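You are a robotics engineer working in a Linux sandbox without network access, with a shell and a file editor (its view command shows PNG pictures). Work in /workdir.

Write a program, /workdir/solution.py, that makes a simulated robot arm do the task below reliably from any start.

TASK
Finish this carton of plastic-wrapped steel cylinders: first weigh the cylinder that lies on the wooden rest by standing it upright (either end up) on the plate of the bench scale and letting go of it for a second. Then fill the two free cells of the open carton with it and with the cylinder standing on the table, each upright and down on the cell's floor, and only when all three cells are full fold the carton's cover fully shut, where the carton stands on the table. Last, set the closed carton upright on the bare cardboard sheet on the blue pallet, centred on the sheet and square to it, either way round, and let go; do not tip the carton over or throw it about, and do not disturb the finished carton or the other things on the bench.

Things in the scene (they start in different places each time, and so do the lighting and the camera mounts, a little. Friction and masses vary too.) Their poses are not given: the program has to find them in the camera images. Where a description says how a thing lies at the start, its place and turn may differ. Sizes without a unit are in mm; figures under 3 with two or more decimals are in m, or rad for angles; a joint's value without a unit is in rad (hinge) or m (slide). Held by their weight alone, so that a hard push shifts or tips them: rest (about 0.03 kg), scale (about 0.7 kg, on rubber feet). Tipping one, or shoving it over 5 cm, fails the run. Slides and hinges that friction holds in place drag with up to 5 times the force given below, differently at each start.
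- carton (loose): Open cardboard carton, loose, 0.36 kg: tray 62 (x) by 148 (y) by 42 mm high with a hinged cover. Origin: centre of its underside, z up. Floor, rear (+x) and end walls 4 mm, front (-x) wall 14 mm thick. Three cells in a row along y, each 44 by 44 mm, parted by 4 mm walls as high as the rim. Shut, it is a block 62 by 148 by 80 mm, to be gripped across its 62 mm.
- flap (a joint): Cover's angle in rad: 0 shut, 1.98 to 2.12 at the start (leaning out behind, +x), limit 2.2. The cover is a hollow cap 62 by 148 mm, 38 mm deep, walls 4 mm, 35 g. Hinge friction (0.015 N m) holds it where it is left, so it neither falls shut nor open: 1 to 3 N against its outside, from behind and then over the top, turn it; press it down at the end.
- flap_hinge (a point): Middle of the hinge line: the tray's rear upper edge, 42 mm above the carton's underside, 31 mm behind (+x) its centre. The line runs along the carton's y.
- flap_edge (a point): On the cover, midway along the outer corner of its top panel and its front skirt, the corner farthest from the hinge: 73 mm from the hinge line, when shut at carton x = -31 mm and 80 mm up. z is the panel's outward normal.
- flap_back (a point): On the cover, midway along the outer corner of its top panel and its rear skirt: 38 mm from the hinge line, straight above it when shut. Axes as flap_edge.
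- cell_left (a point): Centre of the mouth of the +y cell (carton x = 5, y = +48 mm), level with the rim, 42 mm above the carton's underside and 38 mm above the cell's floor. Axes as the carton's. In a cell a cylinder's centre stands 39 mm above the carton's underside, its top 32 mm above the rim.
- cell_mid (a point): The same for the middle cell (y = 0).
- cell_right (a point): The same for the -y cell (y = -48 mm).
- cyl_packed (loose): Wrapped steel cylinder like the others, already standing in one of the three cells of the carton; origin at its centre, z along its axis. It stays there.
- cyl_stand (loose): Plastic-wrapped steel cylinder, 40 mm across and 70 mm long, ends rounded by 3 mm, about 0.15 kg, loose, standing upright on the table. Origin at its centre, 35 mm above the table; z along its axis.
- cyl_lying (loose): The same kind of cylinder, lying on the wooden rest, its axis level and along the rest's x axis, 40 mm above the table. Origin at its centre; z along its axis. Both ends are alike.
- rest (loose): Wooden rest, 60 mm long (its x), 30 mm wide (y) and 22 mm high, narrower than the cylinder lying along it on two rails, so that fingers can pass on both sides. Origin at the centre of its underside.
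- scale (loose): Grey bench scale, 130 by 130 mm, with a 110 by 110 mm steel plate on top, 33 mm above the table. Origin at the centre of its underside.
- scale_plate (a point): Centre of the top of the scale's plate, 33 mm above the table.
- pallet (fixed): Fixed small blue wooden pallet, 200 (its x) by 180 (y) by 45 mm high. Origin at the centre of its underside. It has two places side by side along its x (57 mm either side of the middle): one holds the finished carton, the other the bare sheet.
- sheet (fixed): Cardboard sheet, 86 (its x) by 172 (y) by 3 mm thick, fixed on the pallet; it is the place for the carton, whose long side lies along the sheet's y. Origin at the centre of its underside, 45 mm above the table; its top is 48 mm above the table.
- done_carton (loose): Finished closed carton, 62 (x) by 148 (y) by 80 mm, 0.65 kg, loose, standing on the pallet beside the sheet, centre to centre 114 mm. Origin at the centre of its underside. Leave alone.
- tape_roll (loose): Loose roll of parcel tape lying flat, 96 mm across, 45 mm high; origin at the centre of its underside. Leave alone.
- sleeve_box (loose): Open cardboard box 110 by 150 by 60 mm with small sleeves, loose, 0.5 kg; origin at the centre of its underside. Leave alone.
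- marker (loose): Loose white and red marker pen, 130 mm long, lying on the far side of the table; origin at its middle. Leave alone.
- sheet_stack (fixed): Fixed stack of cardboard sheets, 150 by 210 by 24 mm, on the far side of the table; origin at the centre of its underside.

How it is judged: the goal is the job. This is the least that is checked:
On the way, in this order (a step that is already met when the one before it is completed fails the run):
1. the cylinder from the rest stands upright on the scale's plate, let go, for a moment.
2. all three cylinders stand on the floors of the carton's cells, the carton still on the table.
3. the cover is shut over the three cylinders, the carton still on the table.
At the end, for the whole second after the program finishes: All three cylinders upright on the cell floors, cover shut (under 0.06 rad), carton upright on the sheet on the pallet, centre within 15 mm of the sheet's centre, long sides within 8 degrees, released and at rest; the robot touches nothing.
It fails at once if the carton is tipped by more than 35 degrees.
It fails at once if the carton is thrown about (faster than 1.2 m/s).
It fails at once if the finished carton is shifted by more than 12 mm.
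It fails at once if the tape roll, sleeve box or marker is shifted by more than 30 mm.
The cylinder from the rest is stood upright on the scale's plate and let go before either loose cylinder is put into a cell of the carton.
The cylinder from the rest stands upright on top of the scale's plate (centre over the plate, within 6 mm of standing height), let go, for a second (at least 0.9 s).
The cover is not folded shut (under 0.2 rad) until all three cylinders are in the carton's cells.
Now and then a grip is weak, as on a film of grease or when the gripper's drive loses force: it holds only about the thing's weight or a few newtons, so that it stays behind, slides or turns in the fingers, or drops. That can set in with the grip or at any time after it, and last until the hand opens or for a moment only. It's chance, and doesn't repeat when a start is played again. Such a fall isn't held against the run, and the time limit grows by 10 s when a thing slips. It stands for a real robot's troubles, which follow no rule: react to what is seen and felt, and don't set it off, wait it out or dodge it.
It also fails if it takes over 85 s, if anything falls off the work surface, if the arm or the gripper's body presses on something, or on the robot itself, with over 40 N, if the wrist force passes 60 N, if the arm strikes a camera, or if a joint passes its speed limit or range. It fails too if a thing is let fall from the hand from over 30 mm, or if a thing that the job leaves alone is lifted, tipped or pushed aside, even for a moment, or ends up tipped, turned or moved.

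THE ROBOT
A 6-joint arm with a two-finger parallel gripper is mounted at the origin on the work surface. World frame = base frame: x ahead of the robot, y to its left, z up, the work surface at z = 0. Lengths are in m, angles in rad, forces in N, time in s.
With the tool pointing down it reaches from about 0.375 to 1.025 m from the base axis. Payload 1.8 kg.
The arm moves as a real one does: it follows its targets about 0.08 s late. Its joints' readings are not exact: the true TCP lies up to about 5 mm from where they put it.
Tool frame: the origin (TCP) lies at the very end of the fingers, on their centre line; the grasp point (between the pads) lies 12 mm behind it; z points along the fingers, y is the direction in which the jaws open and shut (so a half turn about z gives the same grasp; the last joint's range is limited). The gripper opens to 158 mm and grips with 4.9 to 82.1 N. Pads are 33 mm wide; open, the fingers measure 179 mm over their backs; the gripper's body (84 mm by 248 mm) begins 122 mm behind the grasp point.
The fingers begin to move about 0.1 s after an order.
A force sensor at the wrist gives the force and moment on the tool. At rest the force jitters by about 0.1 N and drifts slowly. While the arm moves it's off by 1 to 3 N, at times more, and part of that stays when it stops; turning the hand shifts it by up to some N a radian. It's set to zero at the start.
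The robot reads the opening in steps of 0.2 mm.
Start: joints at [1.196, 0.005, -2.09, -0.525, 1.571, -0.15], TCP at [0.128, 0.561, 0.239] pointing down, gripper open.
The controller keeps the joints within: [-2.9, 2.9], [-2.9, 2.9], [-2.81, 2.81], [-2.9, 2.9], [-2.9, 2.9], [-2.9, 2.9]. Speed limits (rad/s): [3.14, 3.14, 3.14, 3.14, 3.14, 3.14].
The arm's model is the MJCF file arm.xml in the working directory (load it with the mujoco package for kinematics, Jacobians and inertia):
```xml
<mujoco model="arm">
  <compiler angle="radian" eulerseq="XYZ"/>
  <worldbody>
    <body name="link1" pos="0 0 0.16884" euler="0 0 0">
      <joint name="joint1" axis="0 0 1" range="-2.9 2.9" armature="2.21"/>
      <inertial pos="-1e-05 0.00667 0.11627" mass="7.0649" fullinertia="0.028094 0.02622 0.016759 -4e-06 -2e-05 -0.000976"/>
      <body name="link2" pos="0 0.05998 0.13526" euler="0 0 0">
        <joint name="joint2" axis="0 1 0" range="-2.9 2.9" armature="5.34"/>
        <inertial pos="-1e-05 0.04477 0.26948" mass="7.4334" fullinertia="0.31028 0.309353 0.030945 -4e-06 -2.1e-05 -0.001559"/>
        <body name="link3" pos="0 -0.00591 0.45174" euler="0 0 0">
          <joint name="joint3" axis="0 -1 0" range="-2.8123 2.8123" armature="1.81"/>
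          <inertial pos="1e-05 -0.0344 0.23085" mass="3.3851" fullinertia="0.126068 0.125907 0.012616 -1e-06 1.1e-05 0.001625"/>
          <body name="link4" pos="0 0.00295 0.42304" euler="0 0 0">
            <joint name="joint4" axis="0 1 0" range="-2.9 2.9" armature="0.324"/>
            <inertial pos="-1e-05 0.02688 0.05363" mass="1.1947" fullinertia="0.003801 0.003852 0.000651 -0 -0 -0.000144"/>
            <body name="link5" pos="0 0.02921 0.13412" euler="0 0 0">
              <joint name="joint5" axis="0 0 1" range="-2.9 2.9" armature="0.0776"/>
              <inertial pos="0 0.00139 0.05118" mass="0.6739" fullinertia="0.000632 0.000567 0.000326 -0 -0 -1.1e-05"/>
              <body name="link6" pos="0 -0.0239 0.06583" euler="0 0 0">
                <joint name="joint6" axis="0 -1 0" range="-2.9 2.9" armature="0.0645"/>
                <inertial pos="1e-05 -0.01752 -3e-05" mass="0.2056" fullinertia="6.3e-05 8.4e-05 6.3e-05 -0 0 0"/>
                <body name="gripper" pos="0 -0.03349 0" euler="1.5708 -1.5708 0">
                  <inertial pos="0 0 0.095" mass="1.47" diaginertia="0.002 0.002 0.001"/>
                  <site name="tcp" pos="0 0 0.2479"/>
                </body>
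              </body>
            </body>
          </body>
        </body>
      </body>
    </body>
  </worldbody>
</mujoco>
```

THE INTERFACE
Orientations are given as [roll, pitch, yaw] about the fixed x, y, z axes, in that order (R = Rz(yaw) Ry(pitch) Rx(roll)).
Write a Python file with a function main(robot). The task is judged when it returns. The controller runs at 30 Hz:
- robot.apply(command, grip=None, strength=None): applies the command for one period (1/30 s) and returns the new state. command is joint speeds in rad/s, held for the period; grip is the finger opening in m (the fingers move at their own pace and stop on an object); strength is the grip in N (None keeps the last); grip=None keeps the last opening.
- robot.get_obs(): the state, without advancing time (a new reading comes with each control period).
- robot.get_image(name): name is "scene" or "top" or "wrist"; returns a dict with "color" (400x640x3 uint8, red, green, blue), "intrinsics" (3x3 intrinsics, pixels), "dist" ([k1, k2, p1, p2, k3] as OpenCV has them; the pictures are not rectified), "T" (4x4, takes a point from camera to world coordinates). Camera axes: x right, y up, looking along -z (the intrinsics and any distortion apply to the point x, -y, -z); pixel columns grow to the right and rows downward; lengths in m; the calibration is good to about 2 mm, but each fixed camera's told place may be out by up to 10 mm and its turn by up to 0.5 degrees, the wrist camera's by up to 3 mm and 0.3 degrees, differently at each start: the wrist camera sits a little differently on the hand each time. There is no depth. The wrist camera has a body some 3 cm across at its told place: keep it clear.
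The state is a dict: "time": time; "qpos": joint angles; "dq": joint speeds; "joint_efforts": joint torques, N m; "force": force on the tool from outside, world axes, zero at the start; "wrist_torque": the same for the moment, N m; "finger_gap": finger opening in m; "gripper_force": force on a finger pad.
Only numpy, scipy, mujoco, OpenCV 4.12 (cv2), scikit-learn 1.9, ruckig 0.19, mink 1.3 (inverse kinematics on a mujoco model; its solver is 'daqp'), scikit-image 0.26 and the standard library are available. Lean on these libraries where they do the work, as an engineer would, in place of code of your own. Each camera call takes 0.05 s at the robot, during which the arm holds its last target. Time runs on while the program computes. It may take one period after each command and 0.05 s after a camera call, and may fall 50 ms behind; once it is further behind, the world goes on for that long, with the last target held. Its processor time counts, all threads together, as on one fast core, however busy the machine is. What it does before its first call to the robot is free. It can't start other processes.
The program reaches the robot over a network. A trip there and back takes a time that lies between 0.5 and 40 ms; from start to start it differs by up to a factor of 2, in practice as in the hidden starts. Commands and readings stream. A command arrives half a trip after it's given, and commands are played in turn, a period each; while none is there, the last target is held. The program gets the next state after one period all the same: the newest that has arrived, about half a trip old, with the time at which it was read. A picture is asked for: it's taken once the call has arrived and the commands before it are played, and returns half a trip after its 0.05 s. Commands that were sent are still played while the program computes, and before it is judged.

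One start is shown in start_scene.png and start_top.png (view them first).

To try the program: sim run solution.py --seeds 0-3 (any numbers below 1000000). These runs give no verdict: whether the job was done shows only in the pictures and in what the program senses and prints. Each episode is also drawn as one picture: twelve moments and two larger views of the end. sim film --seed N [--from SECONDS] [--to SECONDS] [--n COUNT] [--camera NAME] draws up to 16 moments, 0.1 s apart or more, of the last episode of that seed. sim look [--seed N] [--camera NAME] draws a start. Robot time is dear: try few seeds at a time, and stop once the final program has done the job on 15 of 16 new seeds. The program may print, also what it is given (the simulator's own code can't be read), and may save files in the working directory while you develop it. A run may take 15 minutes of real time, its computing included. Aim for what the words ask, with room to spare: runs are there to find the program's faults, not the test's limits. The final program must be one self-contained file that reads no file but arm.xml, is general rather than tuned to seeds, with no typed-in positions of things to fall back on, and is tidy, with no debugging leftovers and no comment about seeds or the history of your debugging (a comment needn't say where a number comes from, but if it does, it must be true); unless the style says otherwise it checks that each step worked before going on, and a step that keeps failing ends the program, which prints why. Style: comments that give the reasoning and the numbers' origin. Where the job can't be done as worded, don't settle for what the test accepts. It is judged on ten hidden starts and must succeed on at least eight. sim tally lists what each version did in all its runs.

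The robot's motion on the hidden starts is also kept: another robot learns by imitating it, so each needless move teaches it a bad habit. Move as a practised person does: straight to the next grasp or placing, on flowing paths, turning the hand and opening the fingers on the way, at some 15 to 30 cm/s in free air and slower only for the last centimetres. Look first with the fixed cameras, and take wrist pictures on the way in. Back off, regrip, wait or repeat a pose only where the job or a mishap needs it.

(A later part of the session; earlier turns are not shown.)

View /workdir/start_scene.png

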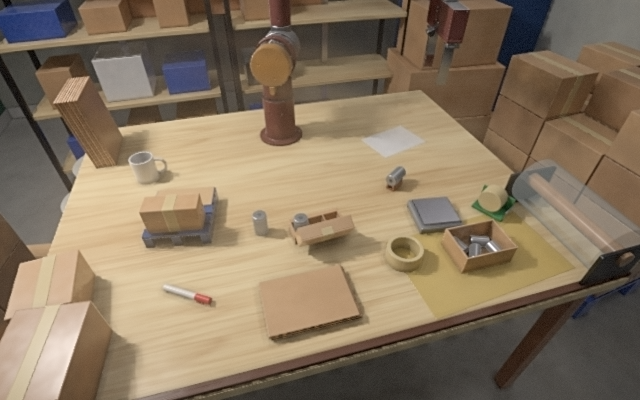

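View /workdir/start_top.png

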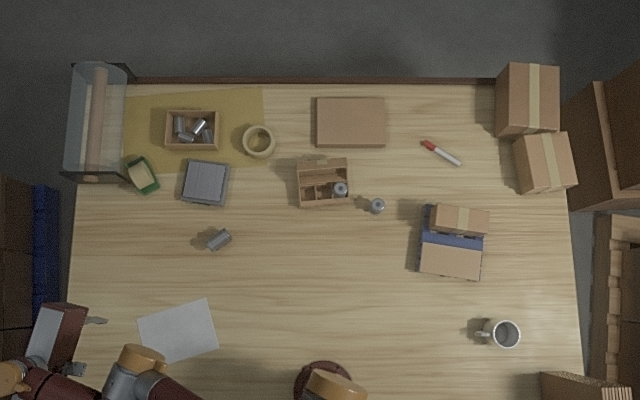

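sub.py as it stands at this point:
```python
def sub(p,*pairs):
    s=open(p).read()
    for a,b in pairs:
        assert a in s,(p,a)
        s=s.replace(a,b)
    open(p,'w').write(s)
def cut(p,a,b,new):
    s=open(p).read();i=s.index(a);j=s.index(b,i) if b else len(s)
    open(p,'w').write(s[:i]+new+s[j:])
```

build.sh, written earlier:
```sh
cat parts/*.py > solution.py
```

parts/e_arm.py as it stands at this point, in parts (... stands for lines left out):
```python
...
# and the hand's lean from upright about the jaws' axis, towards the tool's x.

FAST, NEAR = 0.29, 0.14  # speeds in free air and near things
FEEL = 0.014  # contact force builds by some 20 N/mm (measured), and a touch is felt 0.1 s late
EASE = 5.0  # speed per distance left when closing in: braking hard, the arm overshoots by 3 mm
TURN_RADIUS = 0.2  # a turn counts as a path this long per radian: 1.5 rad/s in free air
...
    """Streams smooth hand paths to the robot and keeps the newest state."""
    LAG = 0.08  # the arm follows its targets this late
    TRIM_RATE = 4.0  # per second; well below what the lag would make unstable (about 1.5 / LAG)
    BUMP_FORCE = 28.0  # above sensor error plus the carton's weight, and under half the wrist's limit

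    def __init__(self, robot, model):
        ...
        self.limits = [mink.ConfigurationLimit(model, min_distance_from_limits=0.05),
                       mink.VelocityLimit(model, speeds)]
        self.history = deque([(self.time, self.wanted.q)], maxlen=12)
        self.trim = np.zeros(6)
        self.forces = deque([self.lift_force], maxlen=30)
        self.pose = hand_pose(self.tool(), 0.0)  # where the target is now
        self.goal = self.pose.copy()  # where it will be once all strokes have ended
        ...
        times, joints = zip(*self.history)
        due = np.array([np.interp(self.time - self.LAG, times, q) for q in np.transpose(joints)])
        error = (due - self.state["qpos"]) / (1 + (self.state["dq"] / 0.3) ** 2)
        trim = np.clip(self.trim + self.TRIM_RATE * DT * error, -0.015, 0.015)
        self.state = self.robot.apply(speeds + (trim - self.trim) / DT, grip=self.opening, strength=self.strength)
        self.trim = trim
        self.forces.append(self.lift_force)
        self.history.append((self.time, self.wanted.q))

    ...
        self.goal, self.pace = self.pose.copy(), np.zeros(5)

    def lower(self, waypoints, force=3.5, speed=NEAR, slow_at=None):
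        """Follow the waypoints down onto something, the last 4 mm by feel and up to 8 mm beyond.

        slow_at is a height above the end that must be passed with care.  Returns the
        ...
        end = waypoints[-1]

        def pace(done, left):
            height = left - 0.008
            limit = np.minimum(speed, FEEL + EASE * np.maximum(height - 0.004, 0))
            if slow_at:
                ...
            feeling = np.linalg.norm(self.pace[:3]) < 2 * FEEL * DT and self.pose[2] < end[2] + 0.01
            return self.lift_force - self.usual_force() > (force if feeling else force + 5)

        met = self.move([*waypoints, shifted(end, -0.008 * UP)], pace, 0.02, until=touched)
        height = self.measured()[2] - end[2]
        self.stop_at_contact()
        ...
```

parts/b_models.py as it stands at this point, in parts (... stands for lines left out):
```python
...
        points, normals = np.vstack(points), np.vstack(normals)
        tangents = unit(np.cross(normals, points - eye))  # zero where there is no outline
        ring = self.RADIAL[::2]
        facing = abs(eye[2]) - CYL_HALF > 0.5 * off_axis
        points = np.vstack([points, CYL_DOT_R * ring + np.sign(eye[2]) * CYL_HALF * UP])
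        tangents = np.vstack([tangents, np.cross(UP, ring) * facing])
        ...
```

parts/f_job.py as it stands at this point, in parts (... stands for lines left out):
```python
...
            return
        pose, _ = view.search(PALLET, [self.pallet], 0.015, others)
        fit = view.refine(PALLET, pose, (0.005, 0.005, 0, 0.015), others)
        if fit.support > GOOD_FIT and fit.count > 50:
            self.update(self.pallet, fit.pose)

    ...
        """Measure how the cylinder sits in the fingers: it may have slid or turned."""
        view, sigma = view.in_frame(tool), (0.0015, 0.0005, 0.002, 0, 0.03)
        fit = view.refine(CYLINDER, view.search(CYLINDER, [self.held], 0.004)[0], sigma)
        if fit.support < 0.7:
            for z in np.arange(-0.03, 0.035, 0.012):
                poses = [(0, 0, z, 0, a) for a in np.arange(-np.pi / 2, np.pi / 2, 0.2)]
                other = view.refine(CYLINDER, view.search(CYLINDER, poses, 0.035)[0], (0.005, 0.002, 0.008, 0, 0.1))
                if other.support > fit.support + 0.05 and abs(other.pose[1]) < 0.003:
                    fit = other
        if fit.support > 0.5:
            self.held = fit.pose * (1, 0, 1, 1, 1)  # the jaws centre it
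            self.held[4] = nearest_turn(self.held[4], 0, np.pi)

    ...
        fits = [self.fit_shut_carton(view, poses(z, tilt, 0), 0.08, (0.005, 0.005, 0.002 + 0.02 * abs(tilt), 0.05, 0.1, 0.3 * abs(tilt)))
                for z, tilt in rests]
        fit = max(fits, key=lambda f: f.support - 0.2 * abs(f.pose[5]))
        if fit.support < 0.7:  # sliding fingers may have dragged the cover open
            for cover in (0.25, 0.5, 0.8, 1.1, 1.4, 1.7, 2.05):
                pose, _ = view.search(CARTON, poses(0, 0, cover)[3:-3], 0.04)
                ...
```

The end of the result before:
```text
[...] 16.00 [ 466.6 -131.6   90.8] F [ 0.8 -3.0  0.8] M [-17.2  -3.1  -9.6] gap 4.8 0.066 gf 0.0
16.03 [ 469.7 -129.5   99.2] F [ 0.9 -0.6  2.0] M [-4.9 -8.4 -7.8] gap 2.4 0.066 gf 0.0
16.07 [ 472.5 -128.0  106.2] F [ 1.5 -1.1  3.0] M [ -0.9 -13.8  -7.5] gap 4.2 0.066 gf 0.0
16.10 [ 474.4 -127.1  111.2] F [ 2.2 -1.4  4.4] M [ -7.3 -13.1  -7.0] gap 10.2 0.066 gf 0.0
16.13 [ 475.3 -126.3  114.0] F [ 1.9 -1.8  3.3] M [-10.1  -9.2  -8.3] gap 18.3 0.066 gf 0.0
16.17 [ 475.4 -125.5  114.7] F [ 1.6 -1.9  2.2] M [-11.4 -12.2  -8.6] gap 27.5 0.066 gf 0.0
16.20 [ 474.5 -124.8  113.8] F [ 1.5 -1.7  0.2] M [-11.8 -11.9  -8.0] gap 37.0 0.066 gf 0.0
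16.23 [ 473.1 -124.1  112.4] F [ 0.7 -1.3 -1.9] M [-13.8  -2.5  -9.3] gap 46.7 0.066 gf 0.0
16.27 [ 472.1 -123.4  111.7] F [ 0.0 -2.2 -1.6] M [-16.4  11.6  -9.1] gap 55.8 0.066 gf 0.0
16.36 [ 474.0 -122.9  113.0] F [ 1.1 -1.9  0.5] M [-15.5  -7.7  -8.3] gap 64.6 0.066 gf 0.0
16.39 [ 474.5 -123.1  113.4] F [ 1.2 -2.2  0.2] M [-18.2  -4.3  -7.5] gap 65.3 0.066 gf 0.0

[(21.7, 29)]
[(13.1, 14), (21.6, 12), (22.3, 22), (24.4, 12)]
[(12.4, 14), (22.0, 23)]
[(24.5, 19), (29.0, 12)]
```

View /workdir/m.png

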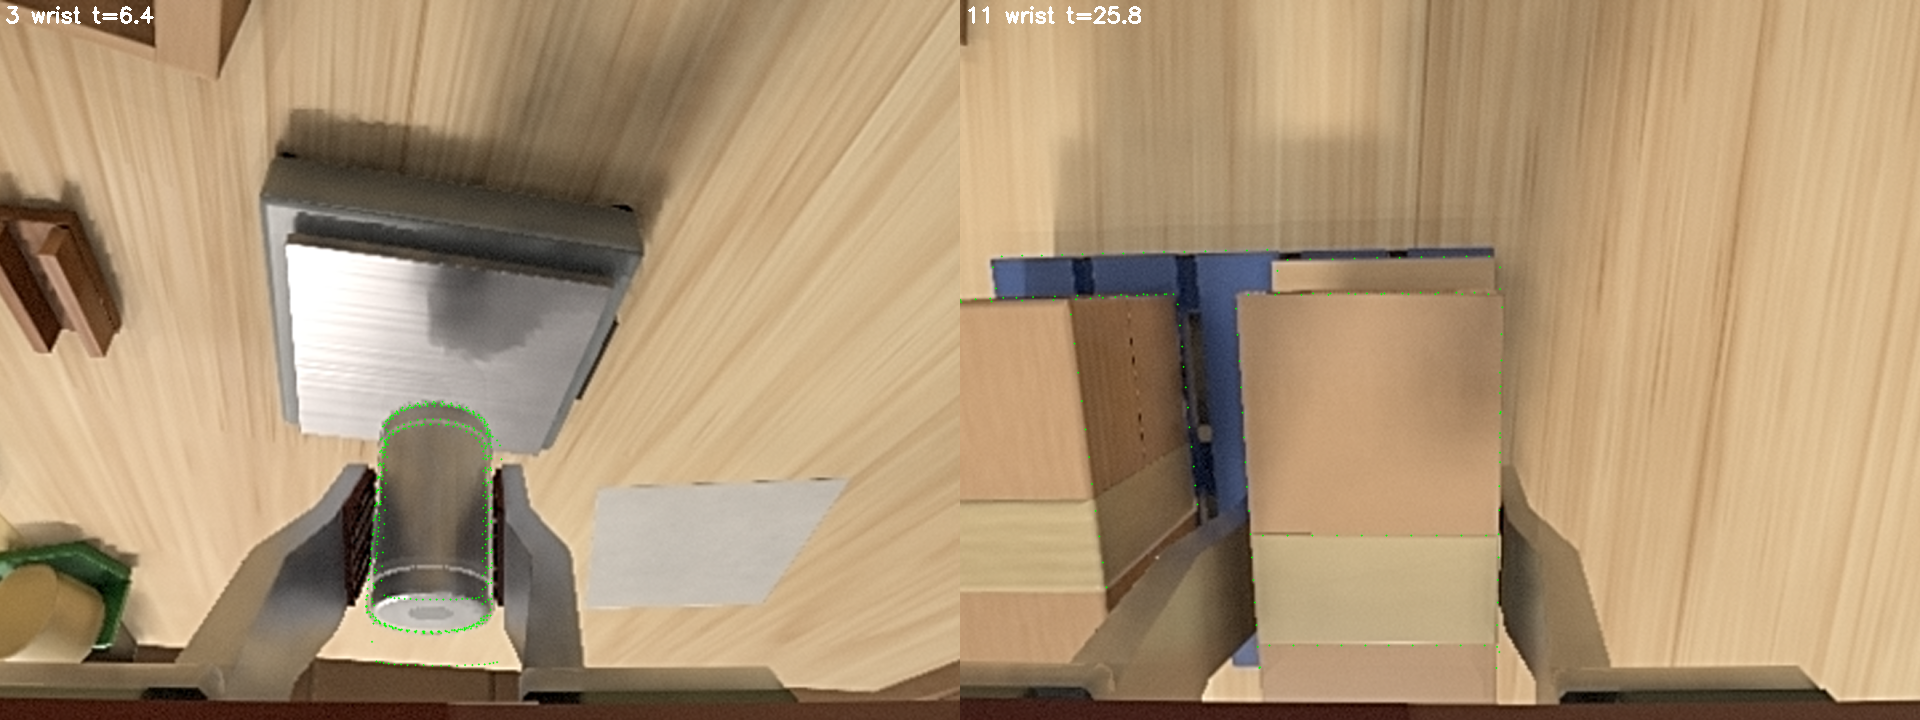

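```bash
cd /workdir; python - <<'E'
from sub import *
p='parts/e_arm.py'
sub(p,("FEEL = 0.014","FEEL = 0.012"),("BUMP_FORCE = 28.0  # above sensor error plus the carton's weight, and under half the wrist's limit",
"BUMP_FORCE = 38.0  # above any intended touch, and well under the wrist's 60 N\n    # How far each joint trails its target because of friction: four fifths of a fit to logged moves.\n    DRAG = np.array([0.0026, 0.002, 0.0018, 0.002, 0.0007, 0.0008])"),
("        self.trim = np.zeros(6)\n","        self.trim, self.heading, self.lead = np.zeros(6), np.zeros(6), np.zeros(6)\n"),
("""        trim = np.clip(self.trim + self.TRIM_RATE * DT * error, -0.015, 0.015)
        self.state = self.robot.apply(speeds + (trim - self.trim) / DT, grip=self.opening, strength=self.strength)
        self.trim = trim
""","""        self.trim = np.clip(self.trim + self.TRIM_RATE * DT * error, -0.015, 0.015)
        # A joint that turns back would stick first, and swing the hand aside; lead it by its drag.
        self.heading = np.clip(self.heading + speeds * DT / 0.0007, -1, 1)
        lead = self.trim + self.DRAG * self.heading
        self.state = self.robot.apply(speeds + (lead - self.lead) / DT, grip=self.opening, strength=self.strength)
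        self.lead = lead
"""),
("up to 8 mm beyond","up to 15 mm beyond"),("left - 0.008","left - 0.015"),("shifted(end, -0.008 * UP)","shifted(end, -0.015 * UP)"))
sub('parts/b_models.py',("> 0.5 * off_axis","> 0.25 * off_axis"))
p='parts/f_job.py'
cut(p,"        if fit.support < 0.7:\n            for z","        if fit.support > 0.5:\n            self.held",'''        if fit.support < 0.65:
            # The sides match however it has slid, so another pose must match clearly better.
            needed = fit.support + 0.12
            for z in np.arange(-0.02, 0.035, 0.01):
                poses = [(0, 0, z, 0, a) for a in np.arange(-np.pi / 2, np.pi / 2, 0.15)]
                pose = view.search(CYLINDER, poses, 0.03)[0] * (1, 0, 1, 1, 1)
                other = view.refine(CYLINDER, pose, (0.005, 0.0005, 0.005, 0, 0.06))
                if other.support > needed and other.count > 55:
                    fit, needed = other, other.support
''')
sub(p,("if fit.support > GOOD_FIT and fit.count > 50:","if fit.support > 0.45 and fit.count > 50:  # many of its edges are faint"))
s=open('dev_tail.py').read()
s+='''
_tk = Arm.tick
def _tick(s, *a, **k):
    _tk(s, *a, **k); LOG.setdefault('track', []).append((s.time, *s.pose, *s.measured()))
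Arm.tick = _tick
import os, json
FAULT = None
for _i, _f in enumerate(json.load(open('faults.json'))):
    try:
        os.close(os.open(f'data/claim{_i}', os.O_CREAT | os.O_EXCL)); FAULT = _f; break
    except FileExistsError: pass
print('FAULT', FAULT)
_G = dict(n=0, t=None)
_co = Job.close_on
def _close(s, *a):
    _co(s, *a); _G['n'] += 1
    if FAULT and _G['n'] == FAULT[0]: _G['t'] = s.arm.time + FAULT[1]
Job.close_on = _close
_ap = _Rec.apply
def _apply(s, c, grip=None, strength=None):
    if _G['t'] is not None and LOG['states'][-1][2]['time'] >= _G['t']:
        dt = LOG['states'][-1][2]['time'] - _G['t']
        if grip: _G['t'] = None
        elif FAULT[2] == 'drop' and dt < 0.35: grip = 0.068 if FAULT[0] == 4 else 0.046
        elif FAULT[2] == 'weak': strength = FAULT[3]
        elif FAULT[2] == 'blip' and dt < FAULT[3]: grip = 0.0625 if FAULT[0] == 4 else 0.0405
    return _ap(s, c, grip, strength)
_Rec.apply = _apply
'''
open('dev_tail.py','w').write(s)
E
cat > dr.sh <<'E'
# usage: dr.sh seeds faults-json
cd /workdir; sh build.sh; rm -f data/claim*; echo "${2:-[]}" > faults.json; sim run dev.py --seeds $1 > last.txt; cat last.txt >> all.txt
E
sh dr.sh 6-9 '[[1,0.9,"drop"],[2,0.9,"drop"],[3,1.0,"drop"],[4,1.3,"drop"]]'; cat last.txt
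```

```text
seed 6: ran (40.98 s, 0.65 s of it while the program computed)
  peaks (forces smoothed over 0.04 s; joint_speed as a share of its limit): {'wrist_N': 20.85, 'joint_speed': 0.47}
  printed:
    FAULT [3, 1.0, 'drop']
      fit2 Cylind [ 0.4526  0.2441  0.0401 -0.709   1.5708] sup 0.76 n 84 d [-1.7371  0.1211  0.0921]
      fit3 Cylind [-0.0007  0.0003 -0.0109  0.      0.8121] sup 0.62 n 81 d [0.042  0.3217 0.6174]
      fit3 Cylind [ 0.0046  0.0004 -0.0187  0.      0.5109] sup 0.60 n 84 d [-0.4932  0.4378  1.3075]
      fit3 Cylind [-0.0017  0.0003 -0.0094  0.      0.943 ] sup 0.61 n 64 d [-0.2282  0.2735  0.5853]
      fit3 Cylind [-0.003   0.0001 -0.0029  0.      0.913 ] sup 0.81 n 64 d [ 0.9357  0.0748 -2.8578]
      fit3 Cylind [-0.0112  0.0003  0.0076  0.      1.0301] sup 0.56 n 64 d [ 1.0283  0.2954 -2.4281]
      fit3 Cylind [-0.0122 -0.0006  0.013   0.      0.9525] sup 0.72 n 64 d [ 2.1838 -0.5908 -6.9732]
      fit3 Cylind [-0.0077  0.0002  0.0304  0.      1.1118] sup 0.63 n 62 d [1.0338 0.1938 0.3517]
      lower t=7.32 0.1
      fit4 Cylind [0.3181 0.3514 0.0678 0.     0.    ] sup 0.89 n 84 d [-0.0611  0.0045 -0.2987]
      fit5 Cylind [-0.0003  0.0002  0.0112  0.     -0.0123] sup 0.95 n 84 d [-0.4074  0.1446 -0.6781]
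      fit5 Carton [ 0.4282  0.0171 -0.0017  0.0931  2.1145  0.    ] sup 0.72 n 231 d [ 0.2329 -2.2123 -1.6766]
      lower t=12.81 2.3
      fit6 Cylind [-0.0007  0.0002  0.0108  0.     -0.0316] sup 0.88 n 84 d [-0.4211  0.2159 -0.4584]
      fit7 Cylind [ 0.4052 -0.1203  0.0331  0.      0.    ] sup 0.95 n 84 d [-0.0191 -0.5302 -0.203 ]
      fit7 PALLET [ 0.5413 -0.2681 -0.0017  3.2892] sup 0.64 n 97 d [0.5297 0.5295 0.    ]
      fit8 Cylind [0.0026 0.0018 0.0117 0.     0.029 ] sup 0.55 n 84 d [0.5209 0.1917 0.9566]
      fit8 Cylind [ 0.009  -0.0001 -0.0201  0.     -0.8523] sup 0.54 n 84 d [-0.0202 -0.1153 -0.0511]
      fit8 Cylind [-0.0279 -0.0001 -0.0101  0.      1.122 ] sup 0.39 n 41 d [ 0.5825 -0.0902 -0.0919]
      fit8 Cylind [ 0.0043  0.0002 -0.0032  0.      0.0913] sup 0.46 n 84 d [ 2.0159  0.1631 -3.1568]
      fit8 Cylind [0.004  0.0002 0.0115 0.     1.4497] sup 0.50 n 64 d [-0.8614  0.154   1.5043]
      fit8 Cylind [0.0026 0.0003 0.0223 0.     1.4252] sup 0.55 n 64 d [0.8611 0.3161 2.3351]
      fit8 Cylind [-0.0047  0.0001  0.0312  0.     -1.5591] sup 0.72 n 64 d [-1.2275  0.074   1.1959]
    16.5 s: the cylinder has shifted in the fingers and must be regripped
    16.9 s: the cylinder slipped out of the fingers
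      fit9 Cylind [ 0.4127 -0.1106  0.0331  0.      0.    ] sup 0.31 n 84 d [0.5685 0.675  0.0047]
      fit10 Cylind [ 0.4348 -0.0203  0.0577  1.6063 -0.4299] sup 0.72 n 78 d [ 0.1881  1.1343 -4.3131]
      fit10 Cylind [0.4299 0.0665 0.035  0.     0.    ] sup 0.00 n 2 d [0. 0. 0.]
      fit10 Cylind [ 0.4772 -0.0231  0.0114  1.6109  1.5881] sup 0.53 n 53 d [ 0.9044  1.0422 -8.638 ]
      fit10 Cylind [0.4288 0.0529 0.077  0.     0.    ] sup 0.77 n 83 d [-0.7734 -2.1537  0.    ]
      fit10 Cylind [0.4298 0.0464 0.0605 1.7054 1.5374] sup 0.63 n 49 d [-0.1606  1.435  -1.5124]
      fit11 Cylind [ 0.4361  0.01    0.0655  1.8535 -0.4566] sup 0.83 n 84 d [2.9801 0.3851 3.4594]
      fit11 Cylind [ 0.442  -0.0041  0.035   0.      0.    ] sup 0.77 n 43 d [0.3085 1.4218 0.    ]
      fit11 Cylind [0.4335 0.0583 0.0244 1.5688 1.5729] sup 0.56 n 36 d [0.6098 0.1404 4.3659]
      fit11 Cylind [0.429  0.0528 0.077  0.     0.    ] sup 0.76 n 82 d [-0.7084 -2.8341  0.    ]
      fit11 Cylind [0.4302 0.0461 0.0589 1.7048 1.5239] sup 0.71 n 48 d [ 1.3307  0.8572 -3.1003]
      fit11 Cylind [ 0.4361  0.01    0.0653  1.8501 -0.4577] sup 0.85 n 84 d [1.4337 2.8282 3.3321]
      fit11 Cylind [0.4302 0.0649 0.035  0.     0.    ] sup 0.00 n 5 d [0. 0. 0.]
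      fit11 Cylind [0.4271 0.0812 0.0191 1.6211 1.552 ] sup 0.35 n 31 d [ 1.8985  0.1037 -0.8793]
      fit11 Cylind [0.429  0.0528 0.077  0.     0.    ] sup 0.73 n 82 d [ 1.2875 -1.0426  0.    ]
      fit11 Cylind [0.4455 0.062  0.0545 0.1233 1.4299] sup 0.67 n 43 d [ 2.8609  0.996  -7.4993]
      fit12 Cylind [ 0.4362  0.01    0.0652  1.8468 -0.4554] sup 0.87 n 84 d [3.0969 0.4562 3.2106]
      fit12 Cylind [ 0.4419 -0.0041  0.035   0.      0.    ] sup 0.77 n 43 d [0.2489 1.415  0.    ]
      fit12 Cylind [0.4338 0.0578 0.0216 1.5849 1.5557] sup 0.50 n 34 d [ 0.8883 -0.4124  1.6427]
      fit12 Cylind [0.4291 0.0527 0.077  0.     0.    ] sup 0.72 n 82 d [-0.6906 -1.9345  0.    ]
      fit12 Cylind [0.4303 0.0462 0.0576 1.7035 1.5347] sup 0.72 n 50 d [ 1.4596 -0.1421 -4.3707]
      fit12 Cylind [0.4302 0.0452 0.0625 1.6052 0.3715] sup 0.62 n 82 d [0.2078 0.455  0.5336]
      fit12 Cylind [ 0.4358 -0.0358  0.035   0.      0.    ] sup 1.00 n 13 d [-1.0381  4.0575  0.    ]
      fit12 Cylind [0.4334 0.057  0.0184 1.6421 1.7447] sup 0.60 n 48 d [-1.3646 -0.8882 -1.617 ]
      fit12 Cylind [0.429  0.0528 0.077  0.     0.    ] sup 0.78 n 82 d [ 1.9147 -3.3237  0.    ]
      fit12 Cylind [ 0.4403 -0.0211  0.0537  1.3789  1.6889] sup 0.55 n 53 d [ 0.61    0.3736 -8.3405]
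      fit13 Cylind [ 0.4357  0.0107  0.0652  1.8285 -0.4554] sup 0.85 n 84 d [-0.2018 -0.2504  0.0121]
      fit14 Cylind [ 0.0003  0.0005 -0.0111  0.     -0.9897] sup 0.74 n 84 d [0.7138 0.4567 1.2459]
      lower t=24.27 -0.5
      fit15 Cylind [0.3201 0.3554 0.0671 0.     0.    ] sup 0.86 n 84 d [ 0.4806  0.1642 -0.2933]
      fit16 Cylind [-0.0017  0.0003  0.0086  0.     -0.0619] sup 0.89 n 84 d [-1.3434  0.2941 -0.854 ]
      fit16 Carton [ 0.4281  0.0177 -0.0014  0.08    2.1091  0.    ] sup 0.79 n 190 d [-0.1347  0.5953  0.3162]
      lower t=29.87 3.0
      fit17 Cylind [-0.0017  0.0003  0.0086  0.     -0.0734] sup 0.93 n 84 d [0.0813 0.2565 0.0299]
      lower t=33.42 -1.4
      fit18 Carton [ 0.4271  0.0172 -0.0016  0.0824 -0.0017  0.    ] sup 0.83 n 99 d [-0.0728  0.5088 -0.2556]
         shut 0.77
      fit19 Carton [ 0.4851 -0.2755  0.0768  0.1493  0.      0.0033] sup 0.89 n 72 d [ 0.0501 -0.2523  0.1601]
         shut 0.82
      fit19 PALLET [ 0.5384 -0.2691 -0.0014  3.2928] sup 0.64 n 107 d [ 1.1167 -0.3831  0.    ]
      lower t=38.48 -0.8
      fit20 PALLET [ 0.5392 -0.2688 -0.0014  3.2851] sup 0.63 n 115 d [-0.2569  0.1205  0.    ]
      fit20 Carton [ 0.4831 -0.2784  0.0463  0.145  -0.0033  0.    ] sup 0.81 n 99 d [0.6308 0.039  0.4416]
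         shut 0.80
    done: the carton is 1.5 mm and 0.1 degrees off the sheet's middle
    LOG data/run_1799218215.31.pkl
seed 7: ran (40.96 s, 0.47 s of it while the program computed)
  peaks (forces smoothed over 0.04 s; joint_speed as a share of its limit): {'wrist_N': 21.05, 'joint_speed': 0.43}
  printed:
    FAULT [4, 1.3, 'drop']
      fit2 Cylind [0.3759 0.3675 0.0399 2.1979 1.5708] sup 0.79 n 84 d [-0.3859  2.3797 -0.1034]
      fit3 Cylind [ 0.001   0.0002 -0.0094  0.      0.7592] sup 0.76 n 83 d [-0.2239  0.1793  2.7617]
      lower t=7.13 -1.3
      fit4 Cylind [0.523  0.1904 0.0663 0.     0.    ] sup 0.77 n 84 d [ 0.1456 -0.3898 -0.2226]
      fit5 Cylind [ 0.0018  0.0001  0.0113  0.     -0.0066] sup 0.83 n 84 d [-0.2807  0.027  -0.2975]
      fit5 Carton [ 0.5135  0.0101 -0.0028 -0.1065  2.0207  0.    ] sup 0.84 n 227 d [-0.0269 -0.2664 -2.7906]
      lower t=11.93 3.4
      fit6 Cylind [ 0.0027  0.0001  0.0115  0.     -0.0017] sup 0.85 n 84 d [0.1488 0.0936 0.1401]
      fit7 Cylind [ 0.4351 -0.0968  0.0321  0.      0.    ] sup 0.87 n 84 d [-0.0732  0.511  -0.1247]
      fit7 PALLET [ 0.417  -0.2663 -0.0028  3.3125] sup 0.76 n 85 d [0.6268 0.4458 0.    ]
      fit8 Cylind [-0.0005 -0.0001  0.0103  0.     -0.0129] sup 0.90 n 84 d [ 0.2142 -0.142  -0.5971]
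      fit8 Carton [ 0.5136  0.011  -0.0036 -0.1118  2.0217  0.    ] sup 0.82 n 198 d [ 0.1139  0.9011 -0.8202]
      lower t=17.58 1.0
      fit9 Cylind [-0.0008 -0.0002  0.0091  0.     -0.032 ] sup 0.81 n 84 d [-0.3627 -0.1896 -1.1897]
      lower t=20.18 18.2
    20.6 s: the cover did not come down on the tray
      fit10 Carton [ 0.4787  0.1082 -0.004  -0.3433  0.0606  0.    ] sup 0.40 n 62 d [-1.9791  1.0518 -0.392 ]
         shut 0.42
      fit10 Carton [ 0.5123  0.0101 -0.0026 -0.1067  0.2753  0.    ] sup 0.84 n 179 d [-1.3336 -0.9092  0.9972]
      fit10 Carton [ 0.5071  0.0105 -0.0042 -0.1021  0.4416  0.    ] sup 0.63 n 186 d [ 2.8564 -0.4577 -0.587 ]
      fit10 Carton [ 0.4983  0.0115 -0.0037 -0.1055  0.7681  0.    ] sup 0.64 n 209 d [ 0.0694 -0.1404 -0.0444]
      fit10 Carton [ 0.5117  0.0101 -0.0043 -0.1045  1.0733  0.    ] sup 0.53 n 217 d [ 0.2743 -0.0715 -0.6887]
      fit10 Carton [ 0.5471  0.0338 -0.0042  0.0088  1.2986  0.    ] sup 0.46 n 319 d [ 2.9825  1.2283 -0.6218]
      fit10 Carton [ 0.5309  0.0339  0.0013 -0.1088  1.7203  0.    ] sup 0.32 n 340 d [-1.051  -1.1598  4.8981]
      fit10 Carton [ 0.4933  0.0405 -0.002  -0.1126  2.0498  0.    ] sup 0.24 n 314 d [ 1.1999 -0.1549  1.564 ]
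      lower t=23.19 -0.3
      fit11 Carton [ 0.5122  0.0101 -0.0021 -0.1066  0.014   0.    ] sup 0.90 n 99 d [-0.8504  0.0425  0.5531]
         shut 0.76
    26.8 s: the carton slipped out of the fingers
      fit12 Carton [ 0.4595 -0.193  -0.0039  0.3099 -0.0729  0.    ] sup 0.45 n 60 d [ 2.6911 -0.1783 -0.2814]
         shut 0.44
      fit12 Carton [ 0.4462 -0.2031  0.044   0.291   0.0332  0.    ] sup 0.45 n 111 d [-0.9796 -0.3754 -0.3459]
         shut 0.43
      fit12 Carton [ 0.4475 -0.1694  0.023   0.2864 -0.0468  0.3531] sup 0.47 n 78 d [ 2.1284 -0.7015  0.5864]
         shut 0.44
      fit12 Carton [ 0.4585 -0.2287  0.0371  0.1453 -0.0763 -0.338 ] sup 0.64 n 97 d [ 2.5508  3.712  -1.1656]
         shut 0.55
      fit12 Carton [ 0.4472 -0.1726 -0.0019  0.1684  0.237   0.    ] sup 0.56 n 203 d [ 0.2788 -1.954   1.6934]
      fit12 Carton [ 0.4478 -0.1725 -0.0035  0.1699  0.4762  0.    ] sup 0.61 n 199 d [ 1.2032 -0.6187  0.1385]
      fit12 Carton [ 0.427  -0.2144 -0.0037  0.1586  0.7409  0.    ] sup 0.34 n 201 d [ 1.9391  1.7946 -0.0445]
      fit12 Carton [ 0.447  -0.1728 -0.0021  0.181   1.0915  0.    ] sup 0.49 n 220 d [ 0.2345 -3.2194  1.4698]
      fit12 Carton [ 0.4226 -0.2186 -0.0013  0.1544  1.352   0.    ] sup 0.52 n 299 d [0.1976 0.8658 2.2989]
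      fit12 Carton [ 0.4239 -0.2164 -0.0055  0.2111  1.6951  0.    ] sup 0.30 n 335 d [ 1.2406  1.0173 -1.9246]
      fit12 Carton [ 0.4237 -0.2226 -0.0037  0.17    2.0575  0.    ] sup 0.31 n 319 d [ 0.4631 -0.3563 -0.1184]
      lower t=31.50 None
    32.0 s: the cover did not come down on the tray
      fit13 Carton [ 0.3825 -0.0889 -0.0039 -0.1844 -0.0686  0.    ] sup 0.18 n 72 d [-0.4283  0.6414 -0.2625]
         shut 0.31
      fit13 Carton [ 0.4222 -0.1205  0.0447  0.227   0.0262  0.    ] sup 0.31 n 52 d [-1.2343  0.2774  0.2746]
         shut 0.42
      fit13 Carton [ 0.417  -0.0769  0.0455 -0.4296 -0.0109  0.3419] sup 0.22 n 41 d [-0.0378  0.1772  0.4426]
         shut 0.32
      fit13 Carton [ 0.4278 -0.1114  0.0052  0.1956 -0.0006 -0.3401] sup 0.64 n 72 d [ 1.6104 -4.1288 10.1667]
         shut 0.62
      fit13 Carton [ 0.4376 -0.1717 -0.0045  0.3652  0.3095  0.    ] sup 0.40 n 173 d [-1.1841 -1.9603 -0.9194]
      fit13 Carton [ 0.4187 -0.1794 -0.0032  0.1683  0.5387  0.    ] sup 0.50 n 146 d [-1.9312 -1.1209  0.4471]
      fit13 Carton [ 0.4457 -0.1746 -0.0039  0.1541  0.8209  0.    ] sup 0.39 n 200 d [ 0.5847  0.5333 -0.2531]
      fit13 Carton [ 0.4179 -0.1794 -0.0043  0.1727  1.102   0.    ] sup 0.50 n 192 d [-1.9871  0.0552 -0.7315]
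      fit13 Carton [ 0.4466 -0.175  -0.0028  0.1854  1.4122  0.    ] sup 0.34 n 210 d [-0.5528 -0.2209  0.7635]
      fit13 Carton [ 0.4865 -0.1867 -0.0026  0.0594  1.6081  0.    ] sup 0.36 n 269 d [ 1.5462 -0.47    0.9839]
      fit13 Carton [ 0.447  -0.1748 -0.003   0.1676  2.0214  0.    ] sup 0.41 n 321 d [0.9564 0.1669 0.6264]
      fit14 Carton [ 0.4265 -0.1039 -0.0003  0.1782 -0.0037 -0.3401] sup 0.52 n 107 d [ 0.6996  1.8735 -3.4616]
         shut 0.61
      fit15 Carton [ 0.3612 -0.2785  0.074   0.1715  0.      0.0144] sup 0.44 n 80 d [-0.118   0.4562 -0.4691]
         shut 0.54
      fit15 Carton [ 0.3641 -0.2793  0.0715  0.1453  0.     -0.2348] sup 0.39 n 72 d [-0.8789 -0.8091  2.1222]
         shut 0.42
      fit15 Carton [ 0.3597 -0.2687  0.0683  0.1469  0.      0.0546] sup 0.54 n 79 d [-0.6106  2.5632  1.7137]
         shut 0.59
      fit15 Carton [ 0.3557 -0.2543  0.0767  0.1877  0.      0.278 ] sup 0.74 n 57 d [ 1.1252 -1.8569  4.5646]
         shut 0.66
      fit15 Carton [ 0.367  -0.2589  0.0523  0.146   0.     -0.2623] sup 0.25 n 71 d [ 0.1765 -1.6612  0.663 ]
         shut 0.32
      fit15 Carton [ 0.3564 -0.2595  0.0538  0.1709  0.     -0.0001] sup 0.41 n 96 d [-0.5684 -0.1593 -0.8334]
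         shut 0.50
      fit15 Carton [ 0.3532 -0.2422  0.0638  0.1713  0.      0.2689] sup 0.52 n 58 d [-0.2425 -0.9635  1.5605]
         shut 0.61
      fit15 Carton [ 0.3556 -0.2613  0.0359  0.1548  0.     -0.233 ] sup 0.36 n 95 d [-1.6964  0.333  -0.7525]
         shut 0.35
      fit15 Carton [ 0.3533 -0.244   0.041   0.1546  0.      0.0267] sup 0.41 n 90 d [-1.0268 -0.4308  1.2396]
         shut 0.48
      fit15 Carton [ 0.3541 -0.2427  0.0504  0.1462  0.      0.2826] sup 0.44 n 66 d [0.9198 0.209  3.1816]
         shut 0.35
      fit15 PALLET [ 0.4165 -0.267  -0.0036  3.2976] sup 0.60 n 116 d [0.3142 0.2334 0.    ]
      lower t=38.45 2.8
      fit16 PALLET [ 0.4164 -0.2662 -0.0036  3.2909] sup 0.59 n 125 d [-0.0786 -0.2668  0.    ]
      fit16 Carton [ 0.3623 -0.2738  0.0471  0.1398  0.0038  0.    ] sup 0.97 n 99 d [-0.0204 -0.4676  0.3284]
         shut 0.80
    done: the carton is 2.5 mm and 0.5 degrees off the sheet's middle
    LOG data/run_1799218203.51.pkl
seed 8: ran (37.71 s, 0.35 s of it while the program computed)
  peaks (forces smoothed over 0.04 s; joint_speed as a share of its limit): {'wrist_N': 24.64, 'joint_speed': 0.51}
  printed:
    FAULT [1, 0.9, 'drop']
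      fit2 Cylind [0.4806 0.3136 0.0398 1.9039 1.5708] sup 0.77 n 84 d [-1.9008  1.325  -0.1862]
    5.7 s: the cylinder slipped out of the fingers
      fit3 Cylind [0.4707 0.3    0.0398 1.9267 1.5708] sup 0.34 n 82 d [-0.9386  0.5274  0.0157]
      fit4 Cylind [0.4649 0.327  0.035  0.     0.    ] sup 0.50 n 84 d [-2.7394  0.8841  0.    ]
      fit4 Cylind [0.4637 0.3445 0.0185 1.3491 1.6146] sup 0.97 n 64 d [ 0.6865  0.8482 -1.4548]
      fit4 Cylind [0.3305 0.2893 0.068  0.     0.    ] sup 0.30 n 84 d [0.0116 1.5023 0.    ]
      fit4 Cylind [0.2494 0.3036 0.0527 1.5579 1.6077] sup 0.53 n 62 d [ 0.719   1.6512 -0.2533]
      fit4 Cylind [0.463  0.3442 0.02   1.3644 1.5708] sup 0.98 n 64 d [-0.0786 -0.0943  0.0345]
      fit5 Cylind [0.4654 0.327  0.035  0.     0.    ] sup 0.52 n 84 d [-1.1152 -0.2958  0.    ]
      fit5 Cylind [0.4646 0.3444 0.0204 1.3427 1.6031] sup 0.95 n 64 d [0.5863 0.588  0.3503]
      fit5 Cylind [0.4655 0.3272 0.035  0.     0.    ] sup 0.54 n 84 d [0.0239 0.7541 0.    ]
      fit5 Cylind [0.465  0.3445 0.0195 1.3408 1.617 ] sup 0.97 n 64 d [ 0.7899  0.2687 -0.5368]
      fit5 Cylind [0.3299 0.2898 0.068  0.     0.    ] sup 0.29 n 84 d [-0.6389  0.5566  0.    ]
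      fit5 Cylind [0.2494 0.3026 0.0533 1.5811 1.6119] sup 0.52 n 64 d [1.1583 0.5713 0.3244]
      fit5 Cylind [0.4647 0.3443 0.0201 1.353  1.5708] sup 0.94 n 64 d [-0.0929 -0.1301  0.0586]
      fit6 Cylind [0.4675 0.3464 0.02   1.3679 1.5708] sup 0.80 n 84 d [ 0.8686  2.5659 -0.0862]
      fit7 Cylind [-0.0014  0.0012 -0.0108  0.      0.8011] sup 0.48 n 81 d [ 0.2628 -0.2182 -1.2583]
      fit7 Cylind [-0.0235  0.0005 -0.0205  0.      1.1403] sup 0.40 n 42 d [-2.7642  0.5351 -0.4506]
      fit7 Cylind [-0.0022  0.0004 -0.0088  0.      0.9533] sup 0.66 n 64 d [-0.6841  0.4175  1.2286]
      fit7 Cylind [-0.0038  0.0007 -0.0012  0.      0.9131] sup 0.67 n 64 d [ 0.9435  0.7176 -1.2065]
      fit7 Cylind [-0.0126  0.0007  0.0108  0.      0.9231] sup 0.62 n 64 d [-0.3269  0.6501  0.7526]
      fit7 Cylind [-0.017   0.0002  0.0182  0.      0.9843] sup 0.61 n 64 d [ 0.1025  0.2016 -1.7696]
      fit7 Cylind [-0.0202  0.0005  0.0283  0.      0.9524] sup 0.53 n 64 d [-0.6813  0.4847 -1.7441]
      lower t=13.43 0.8
      fit8 Cylind [0.2859 0.3317 0.0683 0.     0.    ] sup 0.79 n 84 d [ 1.1249 -0.3833 -0.4445]
      fit9 Cylind [ 0.0007  0.0019  0.0119  0.     -0.0252] sup 0.68 n 69 d [-0.6133 -0.4001 -0.0128]
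      fit9 Carton [ 0.4618  0.0569 -0.0022 -0.0084  2.1234  0.    ] sup 0.82 n 236 d [-0.5118  0.1287 -2.1968]
      lower t=17.64 52.8
    18.1 s: the cylinder met the rim
      fit10 Cylind [ 0.0001  0.0015  0.0133  0.     -0.037 ] sup 0.62 n 76 d [-0.5676 -0.0895  1.3205]
      fit10 Cylind [-0.0205  0.0001 -0.0165  0.      1.1518] sup 0.64 n 44 d [0.9743 0.1036 3.5148]
      fit10 Cylind [-0.0258 -0.0001 -0.0122  0.      1.0011] sup 0.55 n 42 d [ 1.3269 -0.0708 -2.2174]
      fit10 Cylind [ 0.0042  0.0001  0.004   0.     -0.0781] sup 0.51 n 84 d [-1.2001  0.0608  4.0163]
      fit10 Cylind [-0.0015  0.0002  0.0201  0.     -0.0256] sup 0.82 n 84 d [-2.3195  0.1975 10.136 ]
      fit10 Cylind [-0.0029 -0.      0.0249  0.     -0.0203] sup 0.85 n 84 d [ 0.41   -0.0029  4.9053]
      fit10 Cylind [-0.002  -0.0002  0.0279  0.      0.047 ] sup 0.80 n 84 d [-0.2834 -0.1605 -2.0868]
      fit10 Carton [ 0.4617  0.0571 -0.0026 -0.0042  2.123   0.    ] sup 0.86 n 243 d [-0.1673  0.1909 -0.3754]
      lower t=20.31 3.7
      fit11 Cylind [-0.0044 -0.0001  0.0248  0.     -0.0406] sup 0.83 n 84 d [-0.5513 -0.0656 -0.0687]
      fit12 Cylind [ 0.4612 -0.1397  0.0323  0.      0.    ] sup 0.88 n 84 d [-0.1241 -0.6909 -0.1138]
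      fit12 PALLET [ 0.5354 -0.3599 -0.0026  3.0983] sup 0.66 n 79 d [ 0.253  -0.2711  0.    ]
      fit13 Cylind [ 0.0012 -0.0001  0.0105  0.     -0.0042] sup 0.79 n 84 d [-0.0869 -0.0895 -0.2514]
      fit13 Carton [ 0.4617  0.0579 -0.003  -0.0065  2.1212  0.    ] sup 0.78 n 198 d [ 0.0107  0.7966 -0.4415]
      lower t=26.26 0.6
      fit14 Cylind [ 0.0009 -0.0001  0.0096  0.     -0.0195] sup 0.85 n 84 d [-0.2421 -0.0815 -0.8651]
      lower t=29.75 1.1
      fit15 Carton [ 0.4607  0.057  -0.0019 -0.0049  0.0132  0.    ] sup 0.87 n 99 d [-0.8694  0.0417  1.0768]
         shut 0.86
      fit16 Carton [ 0.4789 -0.3572  0.0742 -0.0496  0.     -0.0018] sup 0.88 n 72 d [-0.3265  0.3073 -0.0907]
         shut 0.80
      fit16 PALLET [ 0.5332 -0.3602 -0.003   3.1009] sup 0.65 n 107 d [ 0.205  -0.3926  0.    ]
      lower t=35.20 0.3
      fit17 PALLET [ 0.534  -0.3595 -0.003   3.0989] sup 0.73 n 120 d [-0.3619 -0.3157  0.    ]
      fit17 Carton [ 0.477  -0.3597  0.0458 -0.0433  0.0095  0.    ] sup 0.66 n 100 d [ 0.1418 -0.2365  0.444 ]
         shut 0.78
    done: the carton is 2.7 mm and 0.0 degrees off the sheet's middle
    LOG data/run_1799218219.72.pkl
seed 9: ran (32.04 s, 0.52 s of it while the program computed)
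  peaks (forces smoothed over 0.04 s; joint_speed as a share of its limit): {'wrist_N': 18.28, 'joint_speed': 0.4}
  printed:
    FAULT [2, 0.9, 'drop']
      fit2 Cylind [ 0.5791  0.3729  0.0401 -1.3761  1.5708] sup 0.73 n 84 d [0.1127 0.5264 0.1208]
      fit3 Cylind [-0.0004  0.0002 -0.0097  0.      0.7999] sup 0.65 n 81 d [-0.2676  0.2371  2.2915]
      lower t=7.83 -0.4
      fit4 Cylind [0.437  0.1467 0.0675 0.     0.    ] sup 0.93 n 84 d [-0.1534 -0.4217 -0.103 ]
      fit5 Cylind [-0.0001  0.0001  0.0118  0.     -0.0034] sup 0.83 n 84 d [-0.2882  0.0854  0.1278]
      fit5 Carton [ 0.5746  0.0785 -0.0026  0.0514  2.0923  0.    ] sup 0.87 n 225 d [-0.3542 -0.3111 -2.5872]
    11.2 s: the cylinder slipped out of the fingers
      fit6 Cylind [0.44   0.1494 0.0676 0.     0.    ] sup 0.20 n 84 d [ 0.8151 -0.1792 -0.0367]
      fit7 Cylind [0.9332 0.2525 0.035  0.     0.    ] sup 0.28 n 61 d [ 3.1621 -0.8234  0.    ]
      fit7 Cylind [0.8982 0.2797 0.0219 1.585  1.5706] sup 0.44 n 82 d [-4.0923 -3.1017  1.8695]
      fit7 Cylind [0.5766 0.1086 0.0656 1.5507 0.5007] sup 0.73 n 84 d [-0.6423  1.0518  3.5909]
      fit7 Cylind [0.5778 0.1272 0.035  0.     0.    ] sup 0.87 n 84 d [-0.4663 -0.3233  0.    ]
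      fit7 Cylind [ 0.5741  0.1359  0.0112 -0.0183  1.5455] sup 0.75 n 64 d [-0.074   1.5803 -8.7584]
      fit7 Cylind [0.5764 0.1246 0.077  0.     0.    ] sup 0.73 n 84 d [0.5902 1.6361 0.    ]
      fit7 Cylind [0.5761 0.1086 0.0609 1.594  1.6576] sup 0.73 n 62 d [ 1.2691 -1.8231 -1.0535]
      fit7 Cylind [0.4937 0.1116 0.068  0.     0.    ] sup 0.32 n 84 d [2.1587 1.0712 0.    ]
      fit7 Cylind [0.4761 0.1057 0.0577 0.0796 1.5717] sup 0.50 n 64 d [0.488  0.5384 4.732 ]
      fit8 Cylind [0.5764 0.1094 0.0639 1.5336 0.4865] sup 0.75 n 84 d [-0.731   1.7511  1.8976]
      fit8 Cylind [0.578  0.1272 0.035  0.     0.    ] sup 0.93 n 84 d [-0.2551 -0.3845  0.    ]
      fit8 Cylind [0.5733 0.1358 0.0105 0.0276 1.6226] sup 0.73 n 64 d [-0.8688  1.4495 -9.5101]
      fit8 Cylind [0.5754 0.124  0.077  0.     0.    ] sup 0.54 n 84 d [-0.3406  1.0143  0.    ]
      fit8 Cylind [0.5766 0.1075 0.0657 1.629  1.6602] sup 0.77 n 64 d [ 0.6897 -1.9399  3.6666]
      fit8 Cylind [0.9336 0.2517 0.035  0.     0.    ] sup 0.28 n 57 d [ 2.8924 -0.3939  0.    ]
      fit8 Cylind [0.899  0.223  0.0217 1.6475 1.5   ] sup 0.50 n 64 d [-1.3123  0.03    1.7481]
      fit8 Cylind [0.5763 0.1093 0.0634 1.5339 0.4905] sup 0.75 n 84 d [-1.1274  1.2522  1.4381]
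      fit8 Cylind [0.578  0.1271 0.035  0.     0.    ] sup 0.92 n 84 d [ 0.1603 -0.1115  0.    ]
      fit8 Cylind [0.5771 0.1164 0.0172 1.533  1.6046] sup 0.64 n 64 d [-2.2648 -2.4516 -2.7998]
      fit8 Cylind [0.5754 0.124  0.077  0.     0.    ] sup 0.55 n 84 d [-0.5642  0.9315  0.    ]
      fit8 Cylind [0.5765 0.1075 0.0652 1.6299 1.659 ] sup 0.80 n 64 d [ 1.2615 -1.3062  3.1792]
      fit8 Cylind [0.477  0.2046 0.068  0.     0.    ] sup 0.71 n 21 d [ 0.2916 -2.1158  0.    ]
      fit8 Cylind [0.4754 0.1073 0.0519 0.0349 1.5474] sup 0.47 n 64 d [-0.0385  1.2172 -1.0969]
      fit9 Cylind [ 0.4401 -0.0963  0.0323  0.      0.    ] sup 0.90 n 84 d [-0.306   0.2979 -0.1045]
      fit9 PALLET [ 0.4728 -0.2427 -0.0026  0.0256] sup 0.59 n 79 d [0.1525 0.8436 0.    ]
      fit10 Cylind [ 0.0002 -0.0001  0.0113  0.     -0.0059] sup 0.89 n 84 d [ 0.6198 -0.0494 -0.0884]
      fit10 Carton [ 0.5742  0.0795 -0.0036  0.0467  2.1075  0.    ] sup 0.81 n 186 d [ 0.702   0.0436 -0.9654]
      lower t=18.89 0.4
      fit11 Cylind [ 0.0006 -0.0001  0.0104  0.     -0.0111] sup 0.85 n 84 d [-0.4297 -0.1026 -0.8652]
      lower t=21.51 20.2
    21.9 s: the cover did not come down on the tray
      fit12 Carton [ 0.5842  0.0809 -0.0031 -0.0229  0.1539  0.    ] sup 0.60 n 106 d [-5.4693 -1.1698  0.4724]
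         shut 0.70
      fit12 Carton [ 0.5725  0.0791 -0.0004  0.0439  0.2333  0.    ] sup 0.65 n 179 d [ 0.3016 -0.2506  3.136 ]
      fit12 Carton [ 0.5727  0.079  -0.0034  0.0461  0.3592  0.    ] sup 0.88 n 180 d [ 4.6544 -0.1662  0.1787]
      fit12 Carton [0.5593 0.0785 0.0016 0.0451 0.7954 0.    ] sup 0.56 n 209 d [-0.6154 -0.2969  5.1859]
      fit12 Carton [ 0.5729  0.0789 -0.0018  0.0479  1.0963  0.    ] sup 0.51 n 212 d [-0.3138 -0.543   1.7145]
      fit12 Carton [0.5924 0.0799 0.0007 0.0474 1.408  0.    ] sup 0.51 n 337 d [-3.3359 -0.589   4.2588]
      fit12 Carton [0.5913 0.0798 0.003  0.0564 1.72   0.    ] sup 0.37 n 348 d [-1.492  -0.5307  6.6022]
      fit12 Carton [0.5913 0.0799 0.0029 0.0585 2.0017 0.    ] sup 0.34 n 343 d [-1.6822 -0.4758  6.4417]
      lower t=24.58 0.1
      fit13 Carton [ 0.5728  0.0791 -0.0027  0.0485  0.0047  0.    ] sup 0.91 n 99 d [-0.0141  0.0804  0.7179]
         shut 0.90
      fit14 Carton [ 0.5306 -0.2404  0.0744  0.0245  0.     -0.0042] sup 0.93 n 72 d [-0.2052 -0.9117  0.5519]
         shut 0.81
      fit14 PALLET [ 0.4726 -0.2429 -0.0036  0.0286] sup 0.76 n 106 d [0.4762 0.5928 0.    ]
      lower t=29.56 1.4
      fit15 PALLET [ 0.4717 -0.243  -0.0036  0.0275] sup 0.72 n 119 d [ 0.2331 -0.0077  0.    ]
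      fit15 Carton [ 0.5299 -0.2419  0.0454  0.0257 -0.0064  0.    ] sup 0.89 n 99 d [ 0.4396  0.2868 -0.4187]
         shut 0.87
    done: the carton is 1.3 mm and 0.1 degrees off the sheet's middle
    LOG data/run_1799218168.81.pkl
seed 6 drawn, picture: /workdir/pics/film_33_6.png
seed 7 drawn, picture: /workdir/pics/film_33_7.png
seed 8 drawn, picture: /workdir/pics/film_33_8.png
seed 9 drawn, picture: /workdir/pics/film_33_9.png
4 run
```

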